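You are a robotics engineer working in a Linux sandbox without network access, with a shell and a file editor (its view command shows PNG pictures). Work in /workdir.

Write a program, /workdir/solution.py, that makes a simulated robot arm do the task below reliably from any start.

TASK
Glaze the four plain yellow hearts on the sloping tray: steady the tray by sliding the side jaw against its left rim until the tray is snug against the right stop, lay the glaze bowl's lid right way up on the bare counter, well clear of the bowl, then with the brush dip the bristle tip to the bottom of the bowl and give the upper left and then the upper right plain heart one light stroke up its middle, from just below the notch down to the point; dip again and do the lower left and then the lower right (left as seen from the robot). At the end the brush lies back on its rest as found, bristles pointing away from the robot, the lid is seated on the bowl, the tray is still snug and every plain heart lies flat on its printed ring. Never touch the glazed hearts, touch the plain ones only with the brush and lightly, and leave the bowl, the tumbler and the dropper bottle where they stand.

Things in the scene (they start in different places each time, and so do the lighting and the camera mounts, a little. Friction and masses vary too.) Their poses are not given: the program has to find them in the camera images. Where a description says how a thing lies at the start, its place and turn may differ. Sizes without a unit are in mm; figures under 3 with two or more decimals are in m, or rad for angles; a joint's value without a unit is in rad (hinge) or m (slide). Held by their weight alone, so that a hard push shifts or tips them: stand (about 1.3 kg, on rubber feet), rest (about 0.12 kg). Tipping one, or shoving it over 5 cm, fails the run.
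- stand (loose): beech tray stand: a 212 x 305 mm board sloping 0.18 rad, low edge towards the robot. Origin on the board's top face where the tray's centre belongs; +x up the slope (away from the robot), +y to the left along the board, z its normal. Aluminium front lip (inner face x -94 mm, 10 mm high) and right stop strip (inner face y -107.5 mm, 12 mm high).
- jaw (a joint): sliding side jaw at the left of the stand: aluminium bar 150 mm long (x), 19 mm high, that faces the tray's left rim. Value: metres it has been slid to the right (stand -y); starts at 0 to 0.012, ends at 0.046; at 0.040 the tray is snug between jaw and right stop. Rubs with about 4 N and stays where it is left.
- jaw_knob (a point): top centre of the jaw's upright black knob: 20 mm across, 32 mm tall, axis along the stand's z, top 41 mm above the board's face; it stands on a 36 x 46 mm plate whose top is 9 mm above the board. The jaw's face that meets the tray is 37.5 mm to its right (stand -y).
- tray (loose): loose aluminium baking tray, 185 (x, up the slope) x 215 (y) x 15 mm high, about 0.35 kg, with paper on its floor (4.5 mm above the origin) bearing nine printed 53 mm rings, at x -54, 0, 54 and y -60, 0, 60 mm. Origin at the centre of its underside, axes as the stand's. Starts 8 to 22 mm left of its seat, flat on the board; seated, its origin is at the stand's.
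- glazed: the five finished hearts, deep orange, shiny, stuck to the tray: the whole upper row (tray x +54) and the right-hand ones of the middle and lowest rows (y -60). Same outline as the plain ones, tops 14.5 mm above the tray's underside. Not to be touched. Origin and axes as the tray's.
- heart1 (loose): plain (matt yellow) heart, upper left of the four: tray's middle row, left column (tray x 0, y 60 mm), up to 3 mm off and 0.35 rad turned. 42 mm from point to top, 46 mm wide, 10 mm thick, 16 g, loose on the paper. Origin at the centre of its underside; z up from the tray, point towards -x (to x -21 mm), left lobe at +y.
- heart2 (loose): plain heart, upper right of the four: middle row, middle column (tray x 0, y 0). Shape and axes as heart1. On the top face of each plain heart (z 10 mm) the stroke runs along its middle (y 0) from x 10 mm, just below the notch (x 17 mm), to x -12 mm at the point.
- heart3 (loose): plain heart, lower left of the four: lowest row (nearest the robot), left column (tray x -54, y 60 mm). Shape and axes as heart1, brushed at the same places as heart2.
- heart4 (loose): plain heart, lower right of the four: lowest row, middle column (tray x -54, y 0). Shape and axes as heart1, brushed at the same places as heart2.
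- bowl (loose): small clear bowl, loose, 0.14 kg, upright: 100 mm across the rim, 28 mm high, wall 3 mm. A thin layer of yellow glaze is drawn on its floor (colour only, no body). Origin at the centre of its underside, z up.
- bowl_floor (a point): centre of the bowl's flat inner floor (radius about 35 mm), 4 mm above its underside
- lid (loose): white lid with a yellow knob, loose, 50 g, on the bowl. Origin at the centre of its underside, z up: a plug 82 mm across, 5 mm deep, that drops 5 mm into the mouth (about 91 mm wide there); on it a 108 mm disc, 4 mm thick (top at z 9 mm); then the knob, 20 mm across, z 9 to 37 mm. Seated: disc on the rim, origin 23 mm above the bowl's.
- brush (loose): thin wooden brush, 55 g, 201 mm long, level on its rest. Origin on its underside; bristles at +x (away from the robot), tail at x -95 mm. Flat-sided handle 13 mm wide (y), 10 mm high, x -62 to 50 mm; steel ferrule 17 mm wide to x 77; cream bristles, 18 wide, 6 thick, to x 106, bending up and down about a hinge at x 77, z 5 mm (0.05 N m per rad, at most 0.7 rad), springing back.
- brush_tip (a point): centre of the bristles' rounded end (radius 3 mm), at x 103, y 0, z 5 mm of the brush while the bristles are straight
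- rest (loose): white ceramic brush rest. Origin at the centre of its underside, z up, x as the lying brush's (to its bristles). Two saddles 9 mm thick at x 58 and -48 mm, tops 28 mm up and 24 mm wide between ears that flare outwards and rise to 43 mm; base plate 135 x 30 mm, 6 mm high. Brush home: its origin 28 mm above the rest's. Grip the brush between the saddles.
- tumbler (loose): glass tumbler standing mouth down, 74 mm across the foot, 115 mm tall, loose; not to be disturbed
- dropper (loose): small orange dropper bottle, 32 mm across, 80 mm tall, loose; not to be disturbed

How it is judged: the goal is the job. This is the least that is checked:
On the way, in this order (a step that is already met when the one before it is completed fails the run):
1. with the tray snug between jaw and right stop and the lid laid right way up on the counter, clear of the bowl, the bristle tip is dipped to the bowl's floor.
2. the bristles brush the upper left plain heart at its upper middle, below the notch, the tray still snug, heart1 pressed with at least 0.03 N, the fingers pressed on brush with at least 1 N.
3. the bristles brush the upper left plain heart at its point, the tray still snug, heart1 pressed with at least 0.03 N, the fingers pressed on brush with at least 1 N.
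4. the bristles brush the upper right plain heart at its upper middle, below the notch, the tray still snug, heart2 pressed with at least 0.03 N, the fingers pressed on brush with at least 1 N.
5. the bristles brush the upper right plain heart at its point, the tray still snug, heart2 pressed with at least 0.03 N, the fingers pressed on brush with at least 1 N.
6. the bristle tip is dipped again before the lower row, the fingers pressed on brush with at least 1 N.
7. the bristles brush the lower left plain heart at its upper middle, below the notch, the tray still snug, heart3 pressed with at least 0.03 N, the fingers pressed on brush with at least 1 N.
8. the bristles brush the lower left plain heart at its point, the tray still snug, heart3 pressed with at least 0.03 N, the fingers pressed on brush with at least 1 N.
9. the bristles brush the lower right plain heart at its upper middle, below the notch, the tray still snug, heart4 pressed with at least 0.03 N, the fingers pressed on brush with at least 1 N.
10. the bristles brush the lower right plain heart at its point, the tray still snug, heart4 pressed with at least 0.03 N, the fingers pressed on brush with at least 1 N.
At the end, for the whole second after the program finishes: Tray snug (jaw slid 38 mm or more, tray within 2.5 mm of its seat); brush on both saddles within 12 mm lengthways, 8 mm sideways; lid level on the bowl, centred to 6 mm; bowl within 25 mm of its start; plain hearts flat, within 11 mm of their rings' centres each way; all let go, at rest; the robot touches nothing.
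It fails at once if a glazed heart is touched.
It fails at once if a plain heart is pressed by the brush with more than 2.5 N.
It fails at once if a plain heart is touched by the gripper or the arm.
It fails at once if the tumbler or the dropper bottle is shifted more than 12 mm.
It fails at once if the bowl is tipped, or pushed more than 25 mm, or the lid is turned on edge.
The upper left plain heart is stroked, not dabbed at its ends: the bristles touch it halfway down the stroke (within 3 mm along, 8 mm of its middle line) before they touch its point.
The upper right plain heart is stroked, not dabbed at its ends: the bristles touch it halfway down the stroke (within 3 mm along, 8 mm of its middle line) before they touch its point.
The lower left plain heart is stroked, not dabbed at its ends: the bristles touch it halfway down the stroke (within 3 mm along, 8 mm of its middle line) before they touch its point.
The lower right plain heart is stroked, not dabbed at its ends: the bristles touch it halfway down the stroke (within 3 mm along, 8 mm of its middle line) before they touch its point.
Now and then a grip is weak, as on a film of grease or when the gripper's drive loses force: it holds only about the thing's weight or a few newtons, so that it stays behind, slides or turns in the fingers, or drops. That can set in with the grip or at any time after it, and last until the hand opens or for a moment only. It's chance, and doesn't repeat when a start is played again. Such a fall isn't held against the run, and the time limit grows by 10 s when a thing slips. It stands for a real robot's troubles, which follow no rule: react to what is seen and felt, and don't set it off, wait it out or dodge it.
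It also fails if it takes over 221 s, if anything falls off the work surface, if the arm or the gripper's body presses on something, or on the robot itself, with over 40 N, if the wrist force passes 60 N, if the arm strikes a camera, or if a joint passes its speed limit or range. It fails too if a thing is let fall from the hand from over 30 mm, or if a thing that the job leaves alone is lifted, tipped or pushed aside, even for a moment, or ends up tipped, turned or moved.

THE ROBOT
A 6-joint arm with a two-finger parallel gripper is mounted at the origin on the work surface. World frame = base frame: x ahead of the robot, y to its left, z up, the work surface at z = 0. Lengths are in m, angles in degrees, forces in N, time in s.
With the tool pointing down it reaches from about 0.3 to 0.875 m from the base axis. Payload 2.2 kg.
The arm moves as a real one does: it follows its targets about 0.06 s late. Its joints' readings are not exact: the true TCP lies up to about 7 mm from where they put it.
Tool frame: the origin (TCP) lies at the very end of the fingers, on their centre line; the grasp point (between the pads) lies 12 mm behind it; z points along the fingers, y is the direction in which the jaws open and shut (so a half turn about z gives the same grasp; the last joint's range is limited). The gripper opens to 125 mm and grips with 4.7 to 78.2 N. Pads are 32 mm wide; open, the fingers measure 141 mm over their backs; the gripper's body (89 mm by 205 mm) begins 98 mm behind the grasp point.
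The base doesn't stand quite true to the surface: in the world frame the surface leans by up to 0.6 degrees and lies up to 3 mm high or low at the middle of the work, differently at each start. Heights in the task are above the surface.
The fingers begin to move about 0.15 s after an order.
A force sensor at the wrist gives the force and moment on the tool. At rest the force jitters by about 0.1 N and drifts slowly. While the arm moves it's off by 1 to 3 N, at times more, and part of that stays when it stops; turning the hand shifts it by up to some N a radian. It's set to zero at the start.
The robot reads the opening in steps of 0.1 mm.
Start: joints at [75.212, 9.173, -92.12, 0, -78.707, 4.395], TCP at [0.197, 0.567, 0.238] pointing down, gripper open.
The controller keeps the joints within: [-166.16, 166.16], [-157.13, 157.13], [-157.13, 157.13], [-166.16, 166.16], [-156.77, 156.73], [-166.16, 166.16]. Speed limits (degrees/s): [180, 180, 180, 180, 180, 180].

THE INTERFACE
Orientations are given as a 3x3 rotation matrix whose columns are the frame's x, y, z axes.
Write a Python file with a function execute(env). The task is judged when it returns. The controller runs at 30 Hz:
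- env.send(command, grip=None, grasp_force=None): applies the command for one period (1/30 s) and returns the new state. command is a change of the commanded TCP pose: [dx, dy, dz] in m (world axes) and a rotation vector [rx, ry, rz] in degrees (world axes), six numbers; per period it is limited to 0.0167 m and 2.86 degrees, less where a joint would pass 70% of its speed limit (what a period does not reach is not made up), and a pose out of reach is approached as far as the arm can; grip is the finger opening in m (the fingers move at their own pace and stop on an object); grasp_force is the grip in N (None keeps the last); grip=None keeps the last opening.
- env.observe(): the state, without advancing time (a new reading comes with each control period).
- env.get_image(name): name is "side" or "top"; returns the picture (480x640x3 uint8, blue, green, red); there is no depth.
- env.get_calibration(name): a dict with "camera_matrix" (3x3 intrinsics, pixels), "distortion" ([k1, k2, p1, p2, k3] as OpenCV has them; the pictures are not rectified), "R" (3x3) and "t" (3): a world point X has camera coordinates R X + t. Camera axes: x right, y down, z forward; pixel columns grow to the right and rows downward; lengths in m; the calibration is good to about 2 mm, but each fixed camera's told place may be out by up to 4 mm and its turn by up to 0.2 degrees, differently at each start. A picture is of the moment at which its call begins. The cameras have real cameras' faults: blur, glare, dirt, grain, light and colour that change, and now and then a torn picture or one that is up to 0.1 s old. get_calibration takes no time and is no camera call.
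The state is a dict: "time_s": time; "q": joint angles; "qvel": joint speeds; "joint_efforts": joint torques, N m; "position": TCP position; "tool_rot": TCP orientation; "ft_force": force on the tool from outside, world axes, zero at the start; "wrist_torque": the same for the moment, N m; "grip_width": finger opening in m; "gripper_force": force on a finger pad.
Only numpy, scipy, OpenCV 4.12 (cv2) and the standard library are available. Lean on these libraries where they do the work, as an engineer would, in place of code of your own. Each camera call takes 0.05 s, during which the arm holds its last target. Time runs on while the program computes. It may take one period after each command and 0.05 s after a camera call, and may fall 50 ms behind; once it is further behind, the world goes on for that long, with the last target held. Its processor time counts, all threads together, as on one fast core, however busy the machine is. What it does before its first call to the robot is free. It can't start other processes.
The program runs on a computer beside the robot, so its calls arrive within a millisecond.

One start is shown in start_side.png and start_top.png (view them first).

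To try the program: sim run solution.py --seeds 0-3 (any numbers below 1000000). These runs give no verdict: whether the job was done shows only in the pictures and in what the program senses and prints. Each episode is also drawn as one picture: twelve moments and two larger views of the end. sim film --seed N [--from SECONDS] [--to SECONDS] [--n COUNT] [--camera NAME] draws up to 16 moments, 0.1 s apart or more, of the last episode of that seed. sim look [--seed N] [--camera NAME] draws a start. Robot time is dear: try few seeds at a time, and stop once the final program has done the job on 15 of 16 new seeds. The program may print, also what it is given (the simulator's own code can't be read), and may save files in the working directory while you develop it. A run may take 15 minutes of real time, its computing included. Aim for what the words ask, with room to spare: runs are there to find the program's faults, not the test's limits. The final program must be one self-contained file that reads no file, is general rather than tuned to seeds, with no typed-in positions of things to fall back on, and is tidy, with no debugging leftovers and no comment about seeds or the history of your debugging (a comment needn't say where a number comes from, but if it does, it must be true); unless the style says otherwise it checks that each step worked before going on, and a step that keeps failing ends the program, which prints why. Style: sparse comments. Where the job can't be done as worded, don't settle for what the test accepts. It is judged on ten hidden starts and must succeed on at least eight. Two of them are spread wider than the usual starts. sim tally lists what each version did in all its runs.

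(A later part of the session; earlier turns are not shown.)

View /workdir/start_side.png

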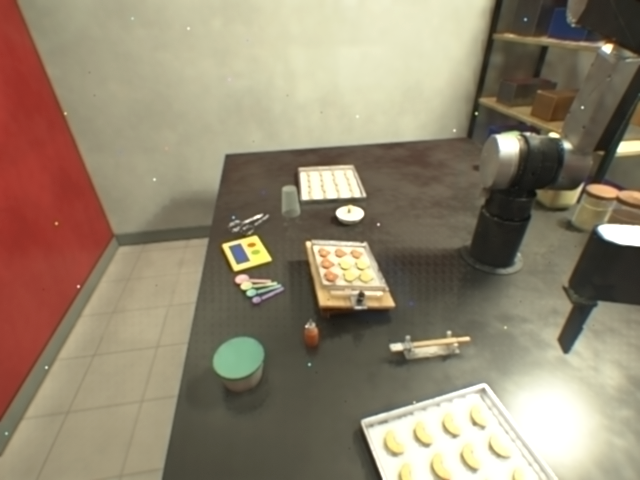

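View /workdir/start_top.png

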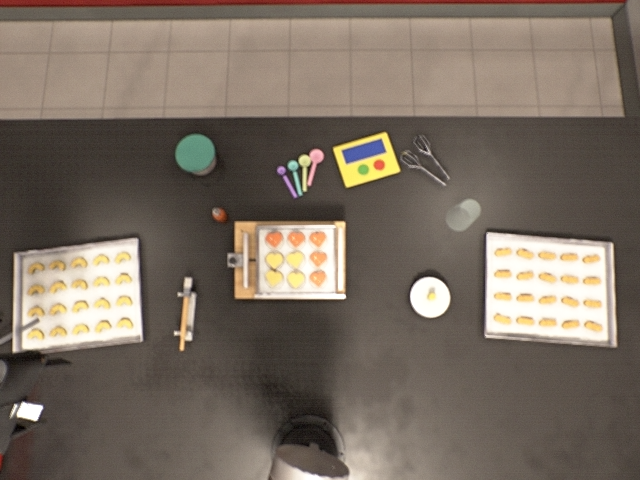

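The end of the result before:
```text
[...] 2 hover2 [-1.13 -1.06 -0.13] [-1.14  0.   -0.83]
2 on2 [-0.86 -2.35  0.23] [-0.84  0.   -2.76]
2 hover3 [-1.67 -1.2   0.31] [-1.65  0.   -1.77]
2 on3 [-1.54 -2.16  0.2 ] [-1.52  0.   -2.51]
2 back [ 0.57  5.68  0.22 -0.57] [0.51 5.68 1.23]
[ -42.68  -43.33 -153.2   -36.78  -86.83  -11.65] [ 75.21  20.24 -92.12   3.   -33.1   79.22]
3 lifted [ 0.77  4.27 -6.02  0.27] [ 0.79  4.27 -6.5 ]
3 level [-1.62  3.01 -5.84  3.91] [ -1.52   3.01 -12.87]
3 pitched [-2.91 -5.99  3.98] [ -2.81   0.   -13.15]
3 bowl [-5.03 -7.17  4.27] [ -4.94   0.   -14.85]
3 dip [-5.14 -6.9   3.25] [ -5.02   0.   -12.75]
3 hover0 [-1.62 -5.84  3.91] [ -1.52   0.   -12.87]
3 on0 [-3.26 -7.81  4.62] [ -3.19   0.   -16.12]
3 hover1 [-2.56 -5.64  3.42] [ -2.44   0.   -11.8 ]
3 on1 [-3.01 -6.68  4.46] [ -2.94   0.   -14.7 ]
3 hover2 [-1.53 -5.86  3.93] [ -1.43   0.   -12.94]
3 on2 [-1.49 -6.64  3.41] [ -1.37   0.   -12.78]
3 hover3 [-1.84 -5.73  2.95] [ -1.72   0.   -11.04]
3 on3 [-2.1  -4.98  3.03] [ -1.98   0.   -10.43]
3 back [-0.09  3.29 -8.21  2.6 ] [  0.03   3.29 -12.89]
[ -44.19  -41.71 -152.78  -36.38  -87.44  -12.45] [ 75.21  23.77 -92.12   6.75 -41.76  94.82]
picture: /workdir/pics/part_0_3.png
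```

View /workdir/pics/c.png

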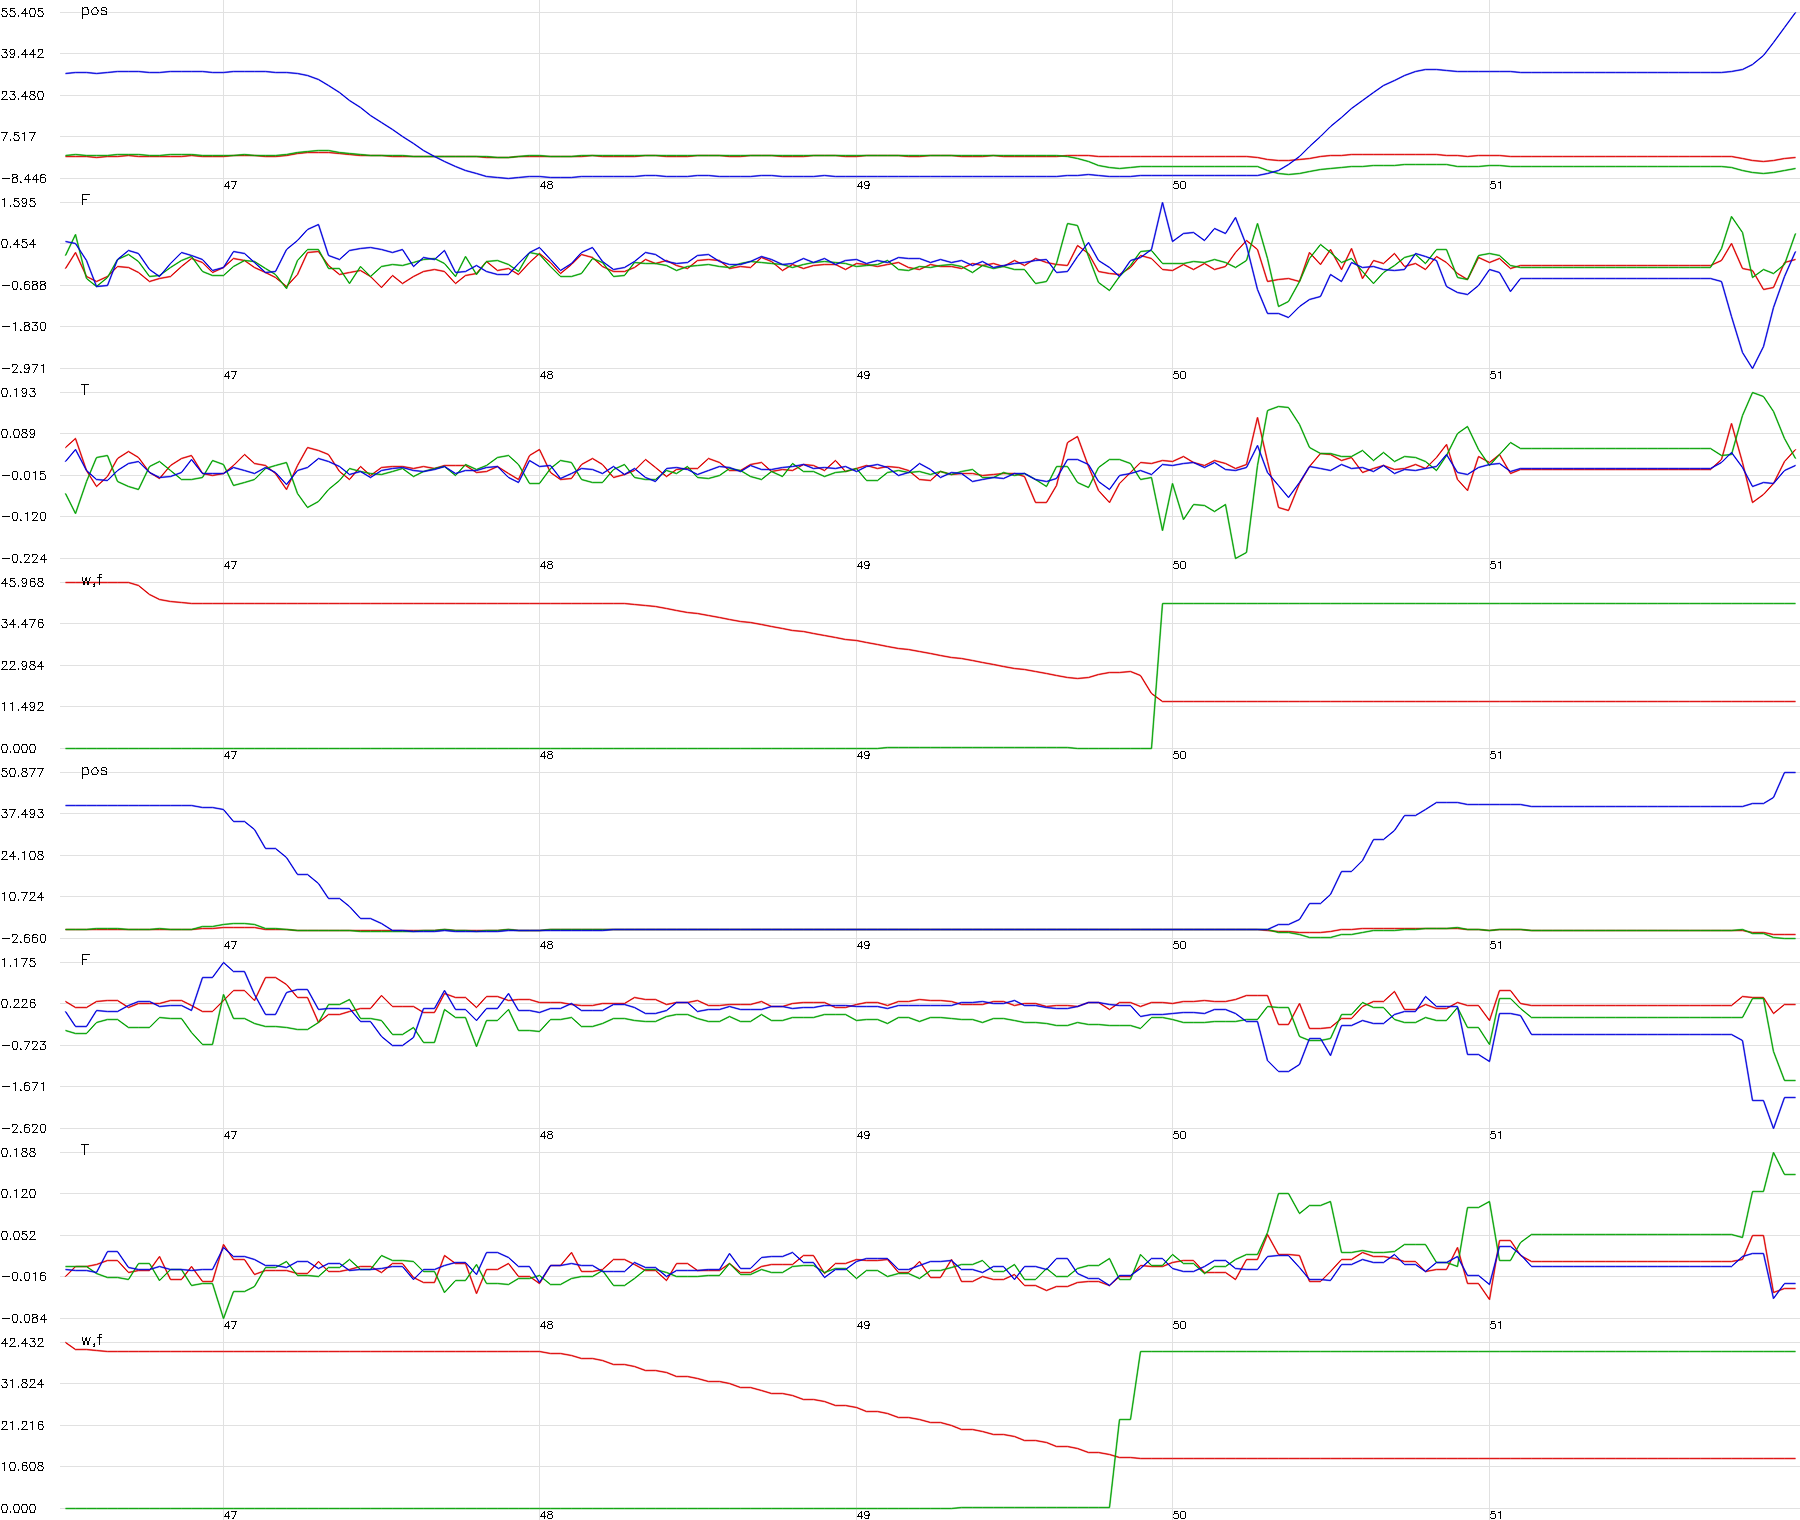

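```bash
cd /workdir; cat > t5.py <<'E'
exec(open('t1.py').read().split("if __name__")[0])
for i,s in ((2,(582.75,-81.16,-.1646)),(3,(559.49,-16.73,.035))):
    L=pickle.load(open(f'data/run{i}.pkl','rb'))['L'];S=stand_pose(*s);Si=np.linalg.inv(S)
    for l in L[::4]:
        if 8<l['time_s']<19.6 and (l['gripper_force']>0): print(round(l['time_s'],2),apply(Si,l['position']*1e3),l['ft_force']@S[:3,:3],l['wrist_torque']@S[:3,:3],round(l['gripper_force'],2))
    print()
E
python3 t5.py; sim film --seed 3 --from 8.3 --to 18.8 --n 4 --camera side
```

```text
9.08 [ -0.87 176.01  45.43] [-1.32 -0.22  4.94] [-0.01  0.62 -0.01] 2.33
9.22 [ -0.91 175.95  45.59] [ 0.61  0.68 -1.01] [ 0.1   0.18 -0.01] 0.01
12.42 [ -0.86 196.6   17.82] [-0.3   1.27  0.1 ] [ 0.31  0.34 -0.01] 0.67
12.55 [ -0.83 196.49  17.88] [-0.71  3.86 -0.65] [ 0.98  0.42 -0.04] 2.0
12.68 [ -0.83 196.36  17.87] [-0.82  3.89 -0.42] [ 0.96  0.43 -0.03] 1.99
12.82 [ -0.81 196.14  17.85] [-1.11  4.11 -0.12] [ 0.97  0.51 -0.04] 2.01
12.95 [ -0.51 195.65  17.37] [-1.83  3.65  3.76] [ 0.9   0.75 -0.06] 2.06
13.08 [  0.12 195.58  16.01] [-0.34  3.85  4.  ] [ 0.91  0.37 -0.04] 2.08
13.22 [  0.07 195.5   14.61] [0.66 3.7  4.03] [ 0.92  0.12 -0.02] 2.09
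13.35 [ -0.17 195.31  13.61] [0.25 3.46 7.6 ] [ 0.81  0.23 -0.03] 3.81
13.48 [ -0.14 195.33  13.43] [-1.2   3.29 14.98] [ 0.74  0.64 -0.05] 7.33
13.62 [ -0.12 195.33  13.36] [-1.77  3.47 18.45] [ 0.74  0.82 -0.05] 8.97
13.75 [ -0.11 195.3   13.29] [-2.01  3.72 21.61] [ 0.76  0.92 -0.04] 10.56
13.88 [ -0.13 195.03  13.3 ] [-1.03  4.03 21.29] [ 0.79  0.67 -0.03] 10.83
14.02 [ -0.14 193.82  13.31] [-0.23  3.61 20.41] [ 0.78  0.48 -0.03] 10.5
14.15 [ -0.14 192.51  13.31] [ 0.42  3.86 20.62] [ 0.77  0.38 -0.03] 10.5
14.28 [ -0.14 191.19  13.3 ] [ 0.57  3.9  20.47] [ 0.78  0.31 -0.01] 10.76
14.42 [ -0.14 189.86  13.3 ] [ 0.99  3.89 20.57] [ 0.76  0.24 -0.03] 10.77
14.55 [ -0.14 188.51  13.29] [ 0.86  3.85 20.57] [ 0.76  0.19 -0.01] 11.02
14.68 [ -0.14 187.16  13.28] [ 1.39  3.9  20.81] [ 0.77  0.11 -0.02] 10.99
14.82 [ -0.15 185.8   13.27] [ 1.29  3.86 20.75] [ 0.79  0.08 -0.03] 11.19
14.95 [ -0.15 184.43  13.26] [ 1.49  3.78 21.04] [ 0.78  0.02 -0.01] 11.2
15.08 [ -0.15 183.12  13.25] [ 1.66  3.96 21.01] [ 0.76 -0.05 -0.03] 11.34
15.22 [ -0.15 181.83  13.25] [ 2.1   3.97 20.78] [ 0.76 -0.11 -0.01] 11.36
15.35 [ -0.15 180.53  13.24] [ 2.14  4.01 21.08] [ 0.76 -0.15 -0.02] 11.41
15.48 [ -0.15 179.23  13.23] [ 2.44  3.81 21.39] [ 0.77 -0.19  0.  ] 11.64
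15.62 [ -0.14 177.91  13.23] [ 2.62  3.83 21.22] [ 0.76 -0.23 -0.01] 11.6
15.75 [ -0.14 176.6   13.22] [ 2.59  3.98 21.27] [ 0.78 -0.26 -0.02] 11.63
15.88 [ -0.14 175.28  13.22] [ 2.87  4.03 21.22] [ 0.78 -0.27 -0.01] 11.64
16.02 [ -0.13 174.16  13.22] [ 3.    4.11 21.3 ] [ 0.86 -0.26 -0.02] 11.73
16.15 [ -0.12 173.03  13.21] [ 2.77  4.79 21.17] [ 1.01 -0.26 -0.02] 11.87
16.28 [ -0.12 171.79  13.21] [ 3.17  4.86 21.17] [ 1.01 -0.29  0.  ] 11.95
16.42 [ -0.11 170.5   13.2 ] [ 3.15  4.88 21.38] [ 1.01 -0.3  -0.01] 12.0
16.55 [ -0.11 169.17  13.19] [ 3.29  4.8  21.3 ] [ 1.01 -0.32  0.01] 12.02
16.68 [ -0.1  167.84  13.18] [ 2.96  4.88 21.34] [ 1.02 -0.33 -0.  ] 12.04
16.82 [ -0.11 166.51  13.17] [ 3.07  4.7  21.59] [ 1.01 -0.36 -0.02] 12.24
16.95 [ -0.11 165.17  13.17] [ 3.4   4.79 21.45] [ 1.02 -0.39  0.01] 12.21
17.08 [ -0.09 164.05  13.16] [ 3.    6.23 21.51] [ 1.34 -0.3  -0.01] 12.55
17.22 [ -0.07 164.03  13.19] [ 2.71  8.7  21.25] [ 1.93 -0.22 -0.01] 13.49
17.35 [ -0.05 164.02  13.21] [ 2.72  9.77 21.27] [ 2.14 -0.17 -0.03] 13.98
17.48 [ -0.82 163.32  13.71] [6.24 7.29 1.88] [ 1.58 -0.97  0.02] 6.32
17.62 [ -6.27 160.09  14.56] [2.97 2.4  0.48] [ 0.67 -0.35 -0.02] 1.5
19.22 [-41.7  147.37  27.33] [-2.05 -0.86  1.3 ] [-0.2   0.72 -0.01] 0.95
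19.35 [-41.68 147.39  27.34] [-2.73 -1.36  1.44] [-0.31  0.95 -0.04] 1.37

8.37 [ -0.13 179.75  42.08] [-1.48 -0.32  5.98] [0.02 0.66 0.01] 3.14
11.03 [ -0.14 206.42  14.89] [-0.34  1.45 -0.14] [ 0.33  0.33 -0.01] 0.71
11.17 [ -0.1  206.33  14.93] [-0.63  3.81 -0.55] [ 0.93  0.44 -0.03] 1.97
11.3 [ -0.11 206.33  14.92] [-0.68  3.77 -0.56] [ 0.93  0.45 -0.02] 1.96
11.43 [ -0.08 206.06  14.87] [-1.34  3.89  0.72] [ 0.93  0.61 -0.04] 2.02
11.57 [  0.55 205.74  13.94] [-1.51  4.1   3.81] [ 0.91  0.63 -0.02] 2.1
11.7 [  0.9  205.64  12.64] [-0.08  3.8   4.28] [ 0.91  0.32 -0.03] 2.11
11.83 [  0.7  205.54  11.25] [0.92 3.73 3.91] [0.88 0.07 0.  ] 2.11
11.97 [  0.41 205.37  10.29] [0.36 3.59 8.11] [ 0.84  0.22 -0.  ] 3.9
12.1 [  0.45 205.38  10.12] [-1.42  3.52 15.78] [ 0.77  0.64 -0.03] 7.86
12.23 [  0.46 205.38  10.05] [-1.98  3.7  19.51] [ 0.79  0.82 -0.02] 9.73
12.37 [  0.46 205.24   9.98] [-1.91  3.73 22.71] [ 0.78  0.83 -0.01] 11.13
12.5 [  0.44 204.59  10.02] [-0.59  3.8  21.03] [ 0.81  0.54 -0.02] 10.38
12.63 [  0.43 203.33  10.03] [ 0.05  3.87 20.42] [ 0.8   0.38 -0.01] 10.48
12.77 [  0.42 202.    10.02] [ 0.33  3.81 20.5 ] [ 0.8   0.32 -0.01] 10.5
12.9 [  0.42 200.65  10.02] [ 0.73  4.04 20.44] [ 0.79  0.22 -0.  ] 10.78
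13.03 [  0.41 199.29  10.02] [ 0.99  3.92 20.76] [0.8  0.18 0.01] 10.8
13.17 [  0.4  197.92  10.01] [ 1.06  3.92 20.77] [ 0.8   0.12 -0.  ] 11.05
13.3 [  0.4  196.54  10.01] [ 1.2   3.77 20.78] [ 0.81  0.08 -0.01] 11.01
13.43 [  0.4  195.29  10.01] [ 1.92  3.83 20.72] [ 0.8  -0.01  0.01] 11.11
13.57 [  0.39 193.99  10.  ] [ 1.67  3.98 20.85] [ 0.79 -0.06  0.01] 11.34
13.7 [  0.39 192.69  10.  ] [ 2.08  3.95 21.24] [ 0.79 -0.11  0.01] 11.42
13.83 [  0.39 191.39  10.  ] [ 2.48  3.93 21.26] [ 0.81 -0.16  0.01] 11.4
13.97 [  0.38 190.08  10.  ] [ 2.42  3.94 21.12] [ 0.79 -0.21  0.  ] 11.6
14.1 [  0.38 188.77  10.  ] [ 2.43  4.07 21.18] [ 0.79 -0.24  0.01] 11.62
14.23 [  0.38 187.46  10.  ] [ 2.87  3.89 21.05] [ 0.8  -0.29  0.04] 11.62
14.37 [  0.38 186.14  10.  ] [ 3.06  3.92 21.38] [ 0.78 -0.3   0.  ] 11.7
14.5 [  0.38 184.81   9.99] [ 2.9   3.99 21.23] [ 0.77 -0.33  0.01] 11.86
14.63 [  0.38 183.49   9.99] [ 2.95  3.89 21.44] [ 0.79 -0.35  0.01] 11.92
14.77 [  0.38 182.36   9.99] [ 2.88  4.53 21.36] [ 0.91 -0.37  0.01] 12.05
14.9 [  0.38 181.14  10.  ] [ 3.    4.49 21.36] [ 0.96 -0.38  0.02] 12.09
15.03 [  0.39 180.01  10.  ] [ 3.09  4.95 21.21] [ 1.07 -0.39  0.03] 12.21
15.17 [  0.39 178.68  10.  ] [ 3.49  5.14 21.75] [ 1.06 -0.41  0.02] 12.22
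15.3 [  0.39 177.34  10.  ] [ 3.43  4.87 21.53] [ 1.06 -0.41  0.01] 12.2
15.43 [  0.39 176.01   9.99] [ 3.57  5.03 21.52] [ 1.06 -0.43  0.03] 12.22
15.57 [  0.39 174.68   9.99] [ 3.6   4.97 21.58] [ 1.06 -0.46  0.03] 12.26
15.7 [  0.39 173.34   9.99] [ 3.93  5.02 21.68] [ 1.08 -0.44  0.02] 12.27
15.83 [  0.4  171.99   9.99] [ 3.72  5.01 21.6 ] [ 1.08 -0.46  0.03] 12.27
15.97 [  0.4  170.65   9.99] [ 3.7   4.87 21.74] [ 1.05 -0.47  0.02] 12.28
16.1 [  0.4  169.3    9.99] [ 3.61  5.13 21.42] [ 1.07 -0.47  0.01] 12.23
16.23 [  0.4  167.96   9.98] [ 4.03  4.91 21.93] [ 1.07 -0.48  0.03] 12.26
16.37 [  0.43 167.84  10.01] [ 3.17  8.57 21.82] [ 1.9  -0.3   0.03] 13.28
16.5 [  0.44 167.83  10.03] [ 3.22  9.12 20.93] [ 2.07 -0.29  0.03] 13.3
16.63 [ -2.55 166.05  10.89] [4.14 3.44 0.51] [ 0.86 -0.76  0.03] 3.13
16.77 [ -7.62 164.7   11.71] [ 2.7   1.23 -1.2 ] [ 0.41 -0.21  0.01] 0.95
18.77 [-36.23 152.28  24.7 ] [-1.99  1.02  1.42] [0.26 0.71 0.  ] 0.96
18.9 [-36.18 152.25  24.69] [-2.8   2.05  1.89] [0.5  1.02 0.02] 1.65

picture: /workdir/pics/part_1_3.png
```

```bash
cd /workdir; cat > p5.py <<'E'

def execute(env):
    top,side=Camera(env,'top'),Camera(env,'side');arm=Arm(env)
    top.shoot(8);side.shoot(8);env.snap('start',top,side,arm)
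    s=find_stand(top);lid=find_lid(top,23)
    b=search_brush([top,side],28,np.arange(-.75,.76,.075),Plan.distance(s)>150)
    b,_=fit([top],resting_model,b[1:],(1,1,.01))
    S=stand_pose(*s[:3]);X,Y,Z=S[:3,:3].T;Si=np.linalg.inv(S)
    arm.fingers(0,40,wait=False);ky=KNOB_Y-s[4];K=S@pose(0,ky,0);Ki=np.linalg.inv(K)
    arm.travel(tool_down(K@pose(0,0,56)),170)
    c=arm.probe(-Z,40,1.5);z=apply(Ki,c[:3,3])[2];print('knob top',z,(c-arm.target)[:3,3])
    for nm,d in (('near',(-46,0)),('far',(46,0)),('left',(0,34))):
      for h in (-8,-20):
        if h==-8: arm.move(tool_down(K@pose(0,0,z+8)));arm.move(tool_down(K@pose(*d,z+8)))
        arm.move(tool_down(K@pose(*d,z+h)));u=-K[:3,:2]@d/np.linalg.norm(d)
        c=arm.probe(u,34,1.0);print(nm,h,apply(Ki,c[:3,3]),arm.wrench[:3]@K[:3,:3]);arm.move(tool_down(K@pose(*d,z+h)))
      arm.move(tool_down(K@pose(*d,z+8)))
    for nm,p,h in (('front',(s[0]-170,s[1]+60),0),('right',(lid[0]-90,lid[1]+40),0),('lid',lid,60),('brush',b[:2],38)):
        arm.travel(tool_down(pose(*p,h+14)),130);c=arm.probe(-UP,30,1.5);print(nm,np.array(p),c[2,3]-h);arm.move(shifted(c,UP*10))
    side.shoot(6);env.snap('brush',top,side,arm)
E
cat part1.py part2.py part3.py p5.py dev.py > x.py; time sim run x.py --seeds 3-4 | tee log
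```

```text
seed 3: ran (53.93 s, 1.32 s of it while the program computed)
  peaks (forces smoothed over 0.04 s; joint_speed as a share of its limit): {'wrist_N': 7.51, 'joint_speed': 0.24}
  printed:
    knob top 42.12058643902857 [-0.03 -0.07  0.46]
    near -8 [-31.21  -0.15  33.77] [-1.55  0.13  0.51]
    near -20 [-31.31  -0.15  21.79] [-1.88  0.16  1.35]
    far -8 [20.36 -0.08 34.07] [ 1.58 -0.7  -1.31]
    far -20 [20.48 -0.08 22.05] [ 2.2  -0.72 -1.62]
    left -8 [ 0.08 25.58 33.95] [-0.34  2.35 -0.19]
    left -20 [ 0.09 26.2  21.94] [-0.2   1.53 -0.18]
    front [389.49  43.27] -6.753771902569761
    right [ 368.79 -315.5 ] -8.260587362977587
    lid [ 458.79 -355.5 ] -8.178543304023506
    brush [449.1  406.33] -6.559186561089593
    /workdir/data/r_1799215899214.pkl
seed 4: ran (53.15 s, 1.15 s of it while the program computed)
  peaks (forces smoothed over 0.04 s; joint_speed as a share of its limit): {'wrist_N': 8.53, 'joint_speed': 0.23}
  printed:
    knob top 45.8627989966367 [-1.22  0.56  0.3 ]
    near -8 [-28.04  -0.05  37.39] [-2.26  0.77  0.89]
    near -20 [-28.19  -0.04  25.4 ] [-1.82  0.85  0.97]
    far -8 [23.64  0.04 37.59] [ 1.13  0.16 -0.68]
    far -20 [23.79  0.01 25.59] [ 1.23  0.16 -1.3 ]
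    left -8 [-1.02 11.36 37.54] [-0.45  2.42 -1.  ]
    left -20 [-1.02 11.93 25.53] [-0.46  2.31 -0.92]
    front [389.65  77.9 ] 0.8143095436917401
    right [ 401.83 -271.72] 0.9541491606600578
    lid [ 491.83 -311.72] -0.1154231930681533
    brush [487.01 397.03] -1.7238820054770443
    /workdir/data/r_1799215899522.pkl
seed 3 drawn, picture: /workdir/pics/film_21_3.png
seed 4 drawn, picture: /workdir/pics/film_21_4.png
2 run

real	0m54.686s
user	0m0.036s
sys	0m0.004s
```

```bash
cd /workdir; cat > t6.py <<'E'
exec(open('t1.py').read().split("if __name__")[0])
O=[];A=[]
for i in range(12):
    e=Env(i);top,side=Camera(e,'top'),Camera(e,'side');top.shoot(8);side.shoot(8)
    s=find_stand(top);tray=stand_pose(*s[:3])@pose(0,s[3]);H=fit_hearts(top,tray,[(x,y,0) for x,y in PLAIN]);l=find_lid(top,23)
    b=search_brush([top,side],28,np.arange(-.75,.76,.1),Plan.distance(s)>150);b,_=fit([top],resting_model,b[1:],(1,1,.01))
    r=[]
    for m,kw in ((stand_model(*s),{}),(placed(tray,tray_model(H)),dict(by_warmth=True,margin=1)),(placed(tray,tray_model(H)),dict(margin=1)),(placed(pose(*l),BOWL)+placed(pose(*l,23),LID),{}),(resting_model(*b),{})):
        f=(lambda *v:[("",apply(shifted(tray,v),prism(rect(-76,76,-78,84),14.5)))]) if kw else None
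        r.append(fit([top,side],lambda *v:placed(pose(*v),m),(0,0,0),(1,1,1),f,rounds=5,**kw)[0][2])
    O.append(r);print(i,np.array(r))
    if i in(1,2,3,7):
        align_side(side,tray,H);A.append(overlay(side,placed(stand_pose(*s[:3]),BOARD+placed(pose(0,KNOB_Y-s[4]),JAW))+placed(tray,tray_model(H)),tray[:3,3]+[0,30,0],100,85,8))
print(np.mean(O,0));cv2.imwrite('pics/a.png',np.vstack([np.hstack(A[:2]),np.hstack(A[2:])]))
E
python3 t6.py
```

View /workdir/pics/a.png

```text
0 [8.7  6.5  2.62 0.97 6.3 ]
1 [6.57 3.42 5.87 4.44 6.21]
2 [-0.75 -3.13 -0.   -6.58 -1.59]
3 [ 4.49  1.23  1.   -0.1  -2.87]
4 [5.23 1.58 4.92 0.88 0.71]
5 [ 0.03 -0.45 -0.76  2.83  3.99]
6 [7.67 3.49 5.84 4.82 0.53]
7 [3.01 0.33 0.   3.22 3.51]
8 [9.4  2.62 0.19 7.26 4.56]
9 [ 0.17  0.   -1.34 -4.12 -0.88]
10 [ 3.13  1.98  3.25 -0.94  1.46]
11 [12.21 -3.53 -2.07  4.24  0.01]
[4.99 1.17 1.63 1.41 1.83]
```

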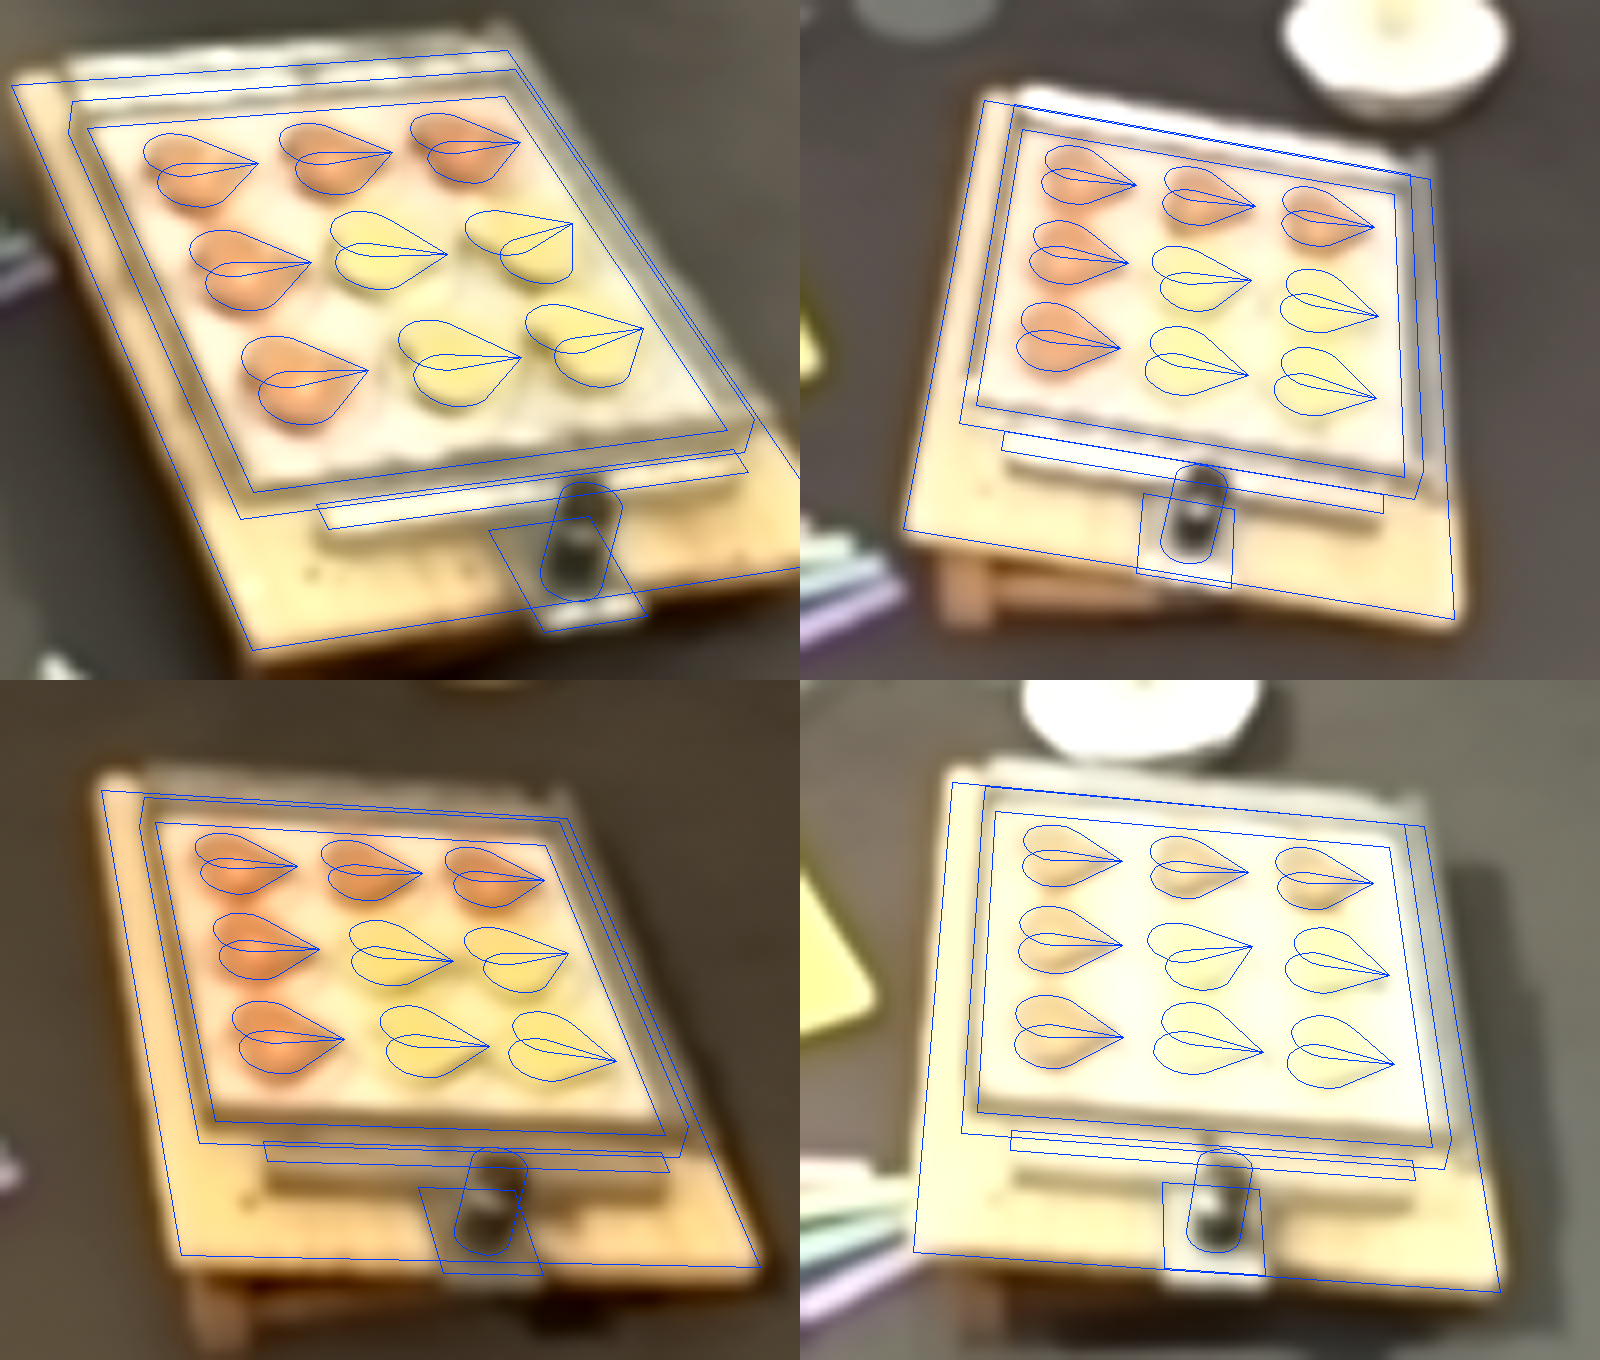

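```bash
cd /workdir; cat > t7.py <<'E'
import pickle,numpy as np
from scipy.optimize import least_squares
from plot import plot
np.set_printoptions(precision=3,suppress=True,linewidth=170)
L=pickle.load(open('data/run2.pkl','rb'))['L'];L3=pickle.load(open('data/run3.pkl','rb'))['L']
A=(L+L3)[::10];q=np.radians([s['q'] for s in A]);p=np.array([s['position'] for s in A])*1e3;R=np.array([s['tool_rot'] for s in A])
def f(v):
    w=p-R[:,:,2]*v[0]-[0,0,v[1]]; return np.linalg.norm(w,axis=1)-np.sqrt(np.abs(v[2]**2+v[3]**2*np.cos(q[:,2])+v[4]*1e3*np.sin(q[:,2])))
r=least_squares(f,[370,280,580,570,0]);print(r.x,r.fun.std(),abs(r.fun).max())
for a in(-157,-153,-150,-145,-140,-40):print(a,np.sqrt(r.x[2]**2+r.x[3]**2*np.cos(np.radians(a))+r.x[4]*1e3*np.sin(np.radians(a))))
rows=[]
for t0 in(69.3,77.8,86.2,94.5,60.5):
    S=[s for s in L if t0<s['time_s']][:165];g=lambda k:np.array([s[k] for s in S])
    rows+=[('F',g('ft_force')-g('ft_force')[8:16].mean(0)),('T',g('wrist_torque')-g('wrist_torque')[8:16].mean(0))]
plot('pics/a.png',np.arange(165)/30,rows,H=160)
E
python3 t7.py; cat > t8.py <<'E'
exec(open('t3.py').read().split("if __name__=='__main__':\n  R")[0])
R=[]
for i,c,l in((2,(580,-70,60),(370,-320,20)),(3,(560,0,60),(380,-350,20))):
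    A=[]
    for s,top,side in load(i):
        if s['tag'] in('start','snug','end'): A.append(overlay(top,[],c,100,90,5))
        if s['tag']=='open':o=overlay(top,[],l,70,112,4);o=cv2.resize(o,(280,450))
    R.append(np.hstack(A+[o]))
cv2.imwrite('pics/b.png',np.vstack(R))
E
python3 t8.py
```

View /workdir/pics/a.png

View /workdir/pics/b.png

```text
[422.014 347.916 715.574 680.64   34.897] 4.873231841206969 13.756378328789083
-157 268.26794003732704
-153 288.8352966170514
-150 305.6030952273558
-145 335.4708713020023
-140 367.05400149850135
-40 918.9675206313948
```

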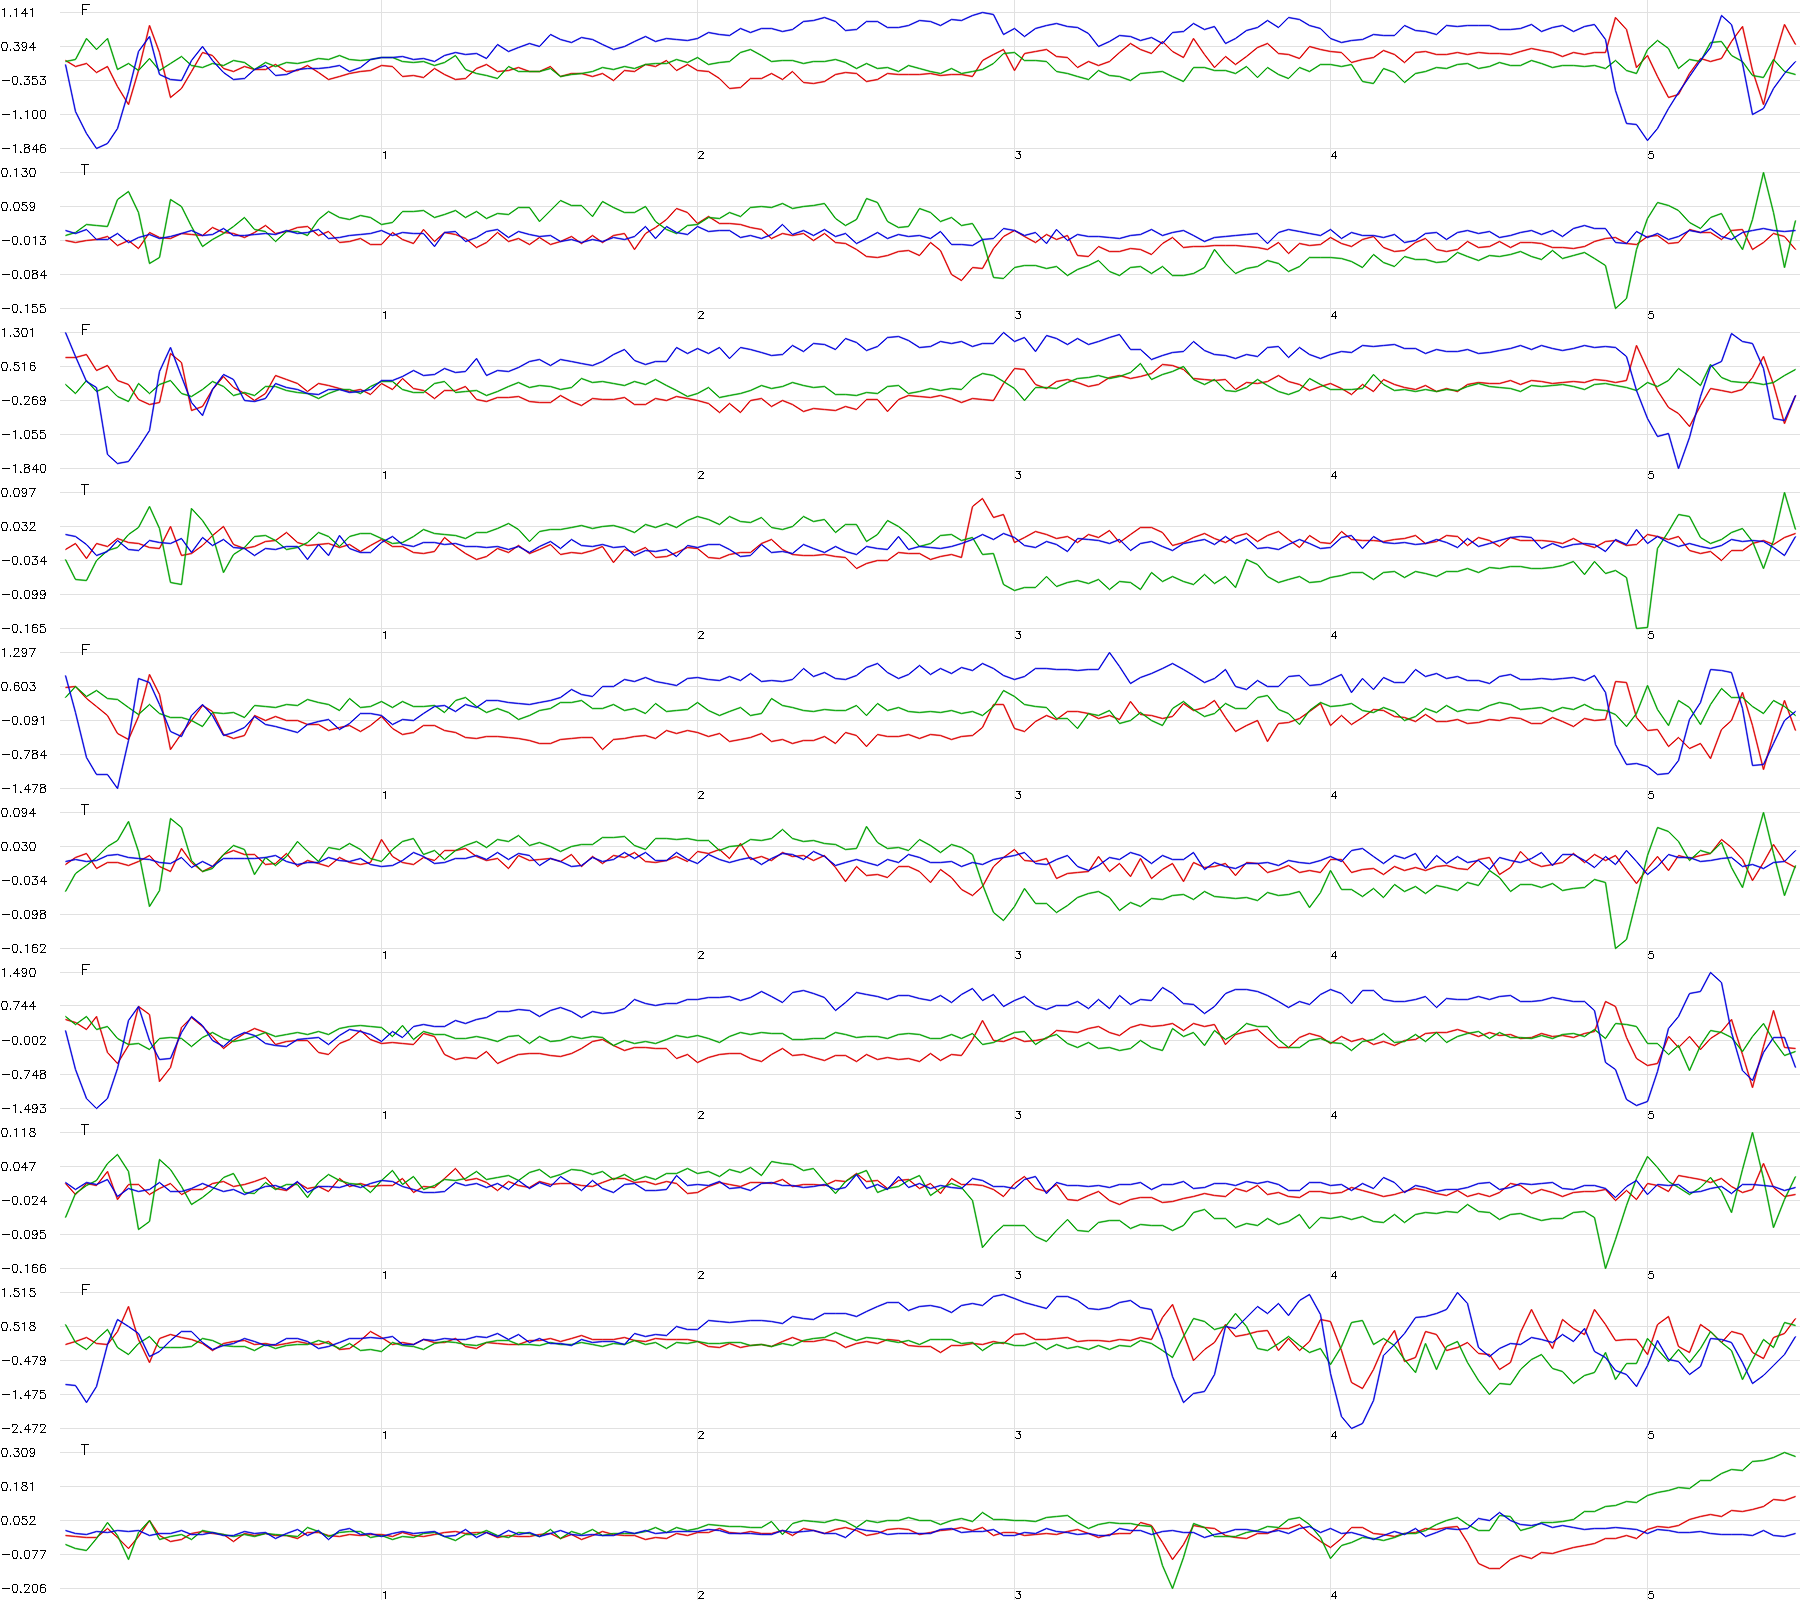

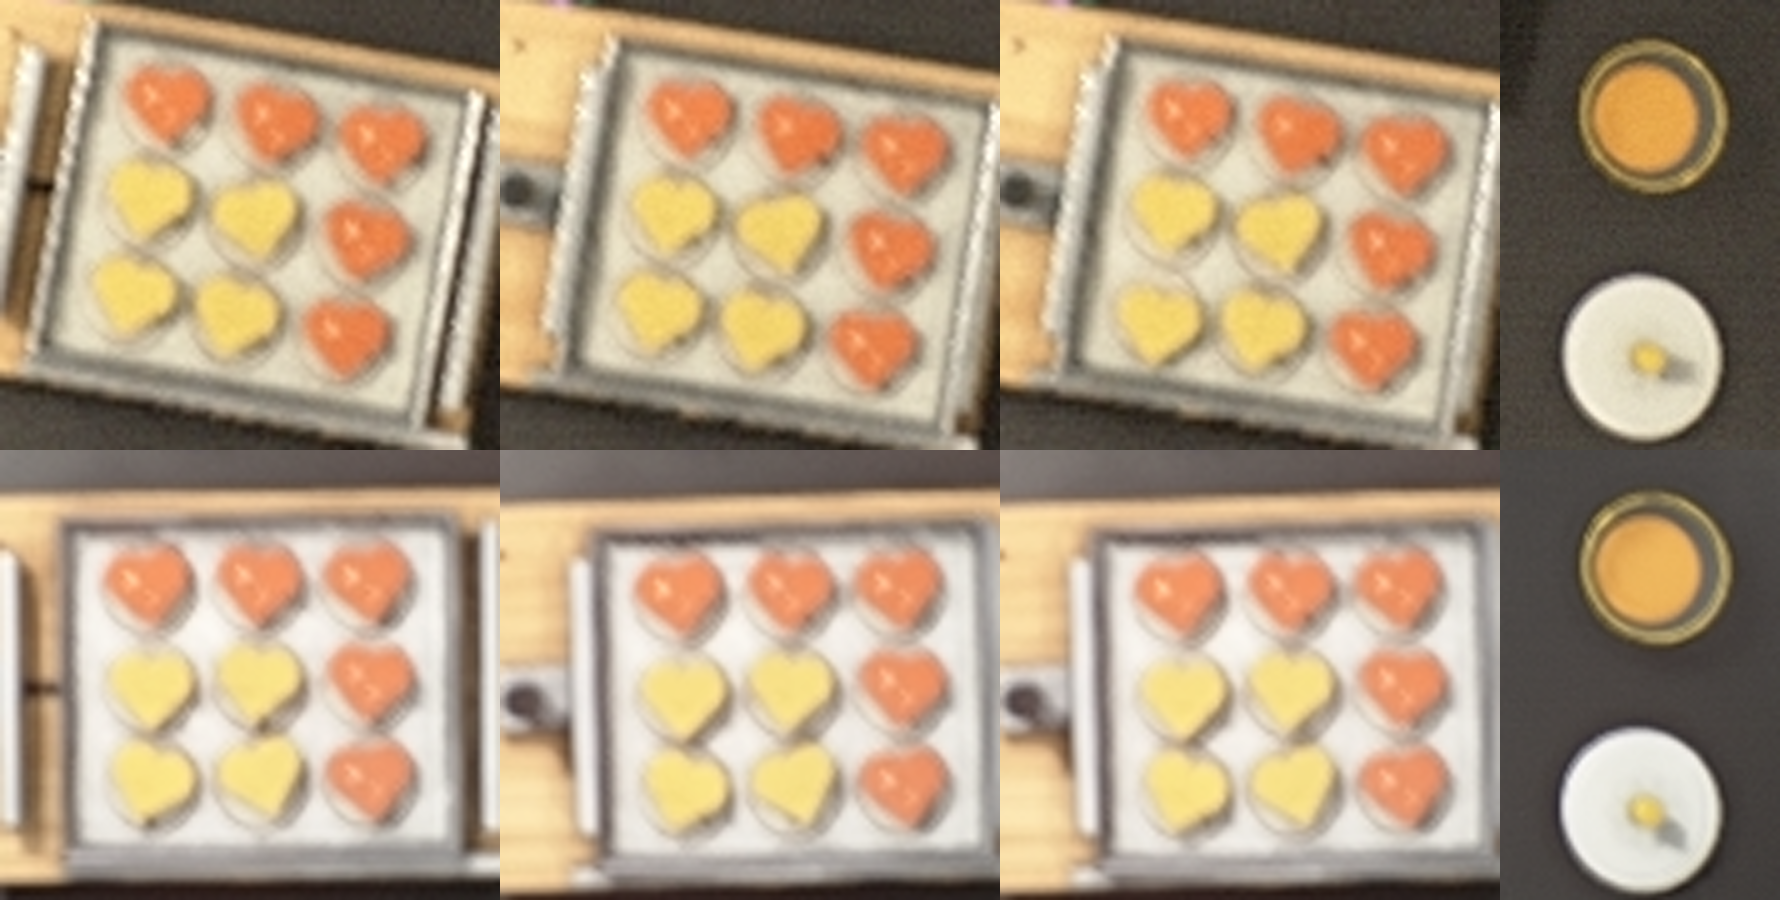

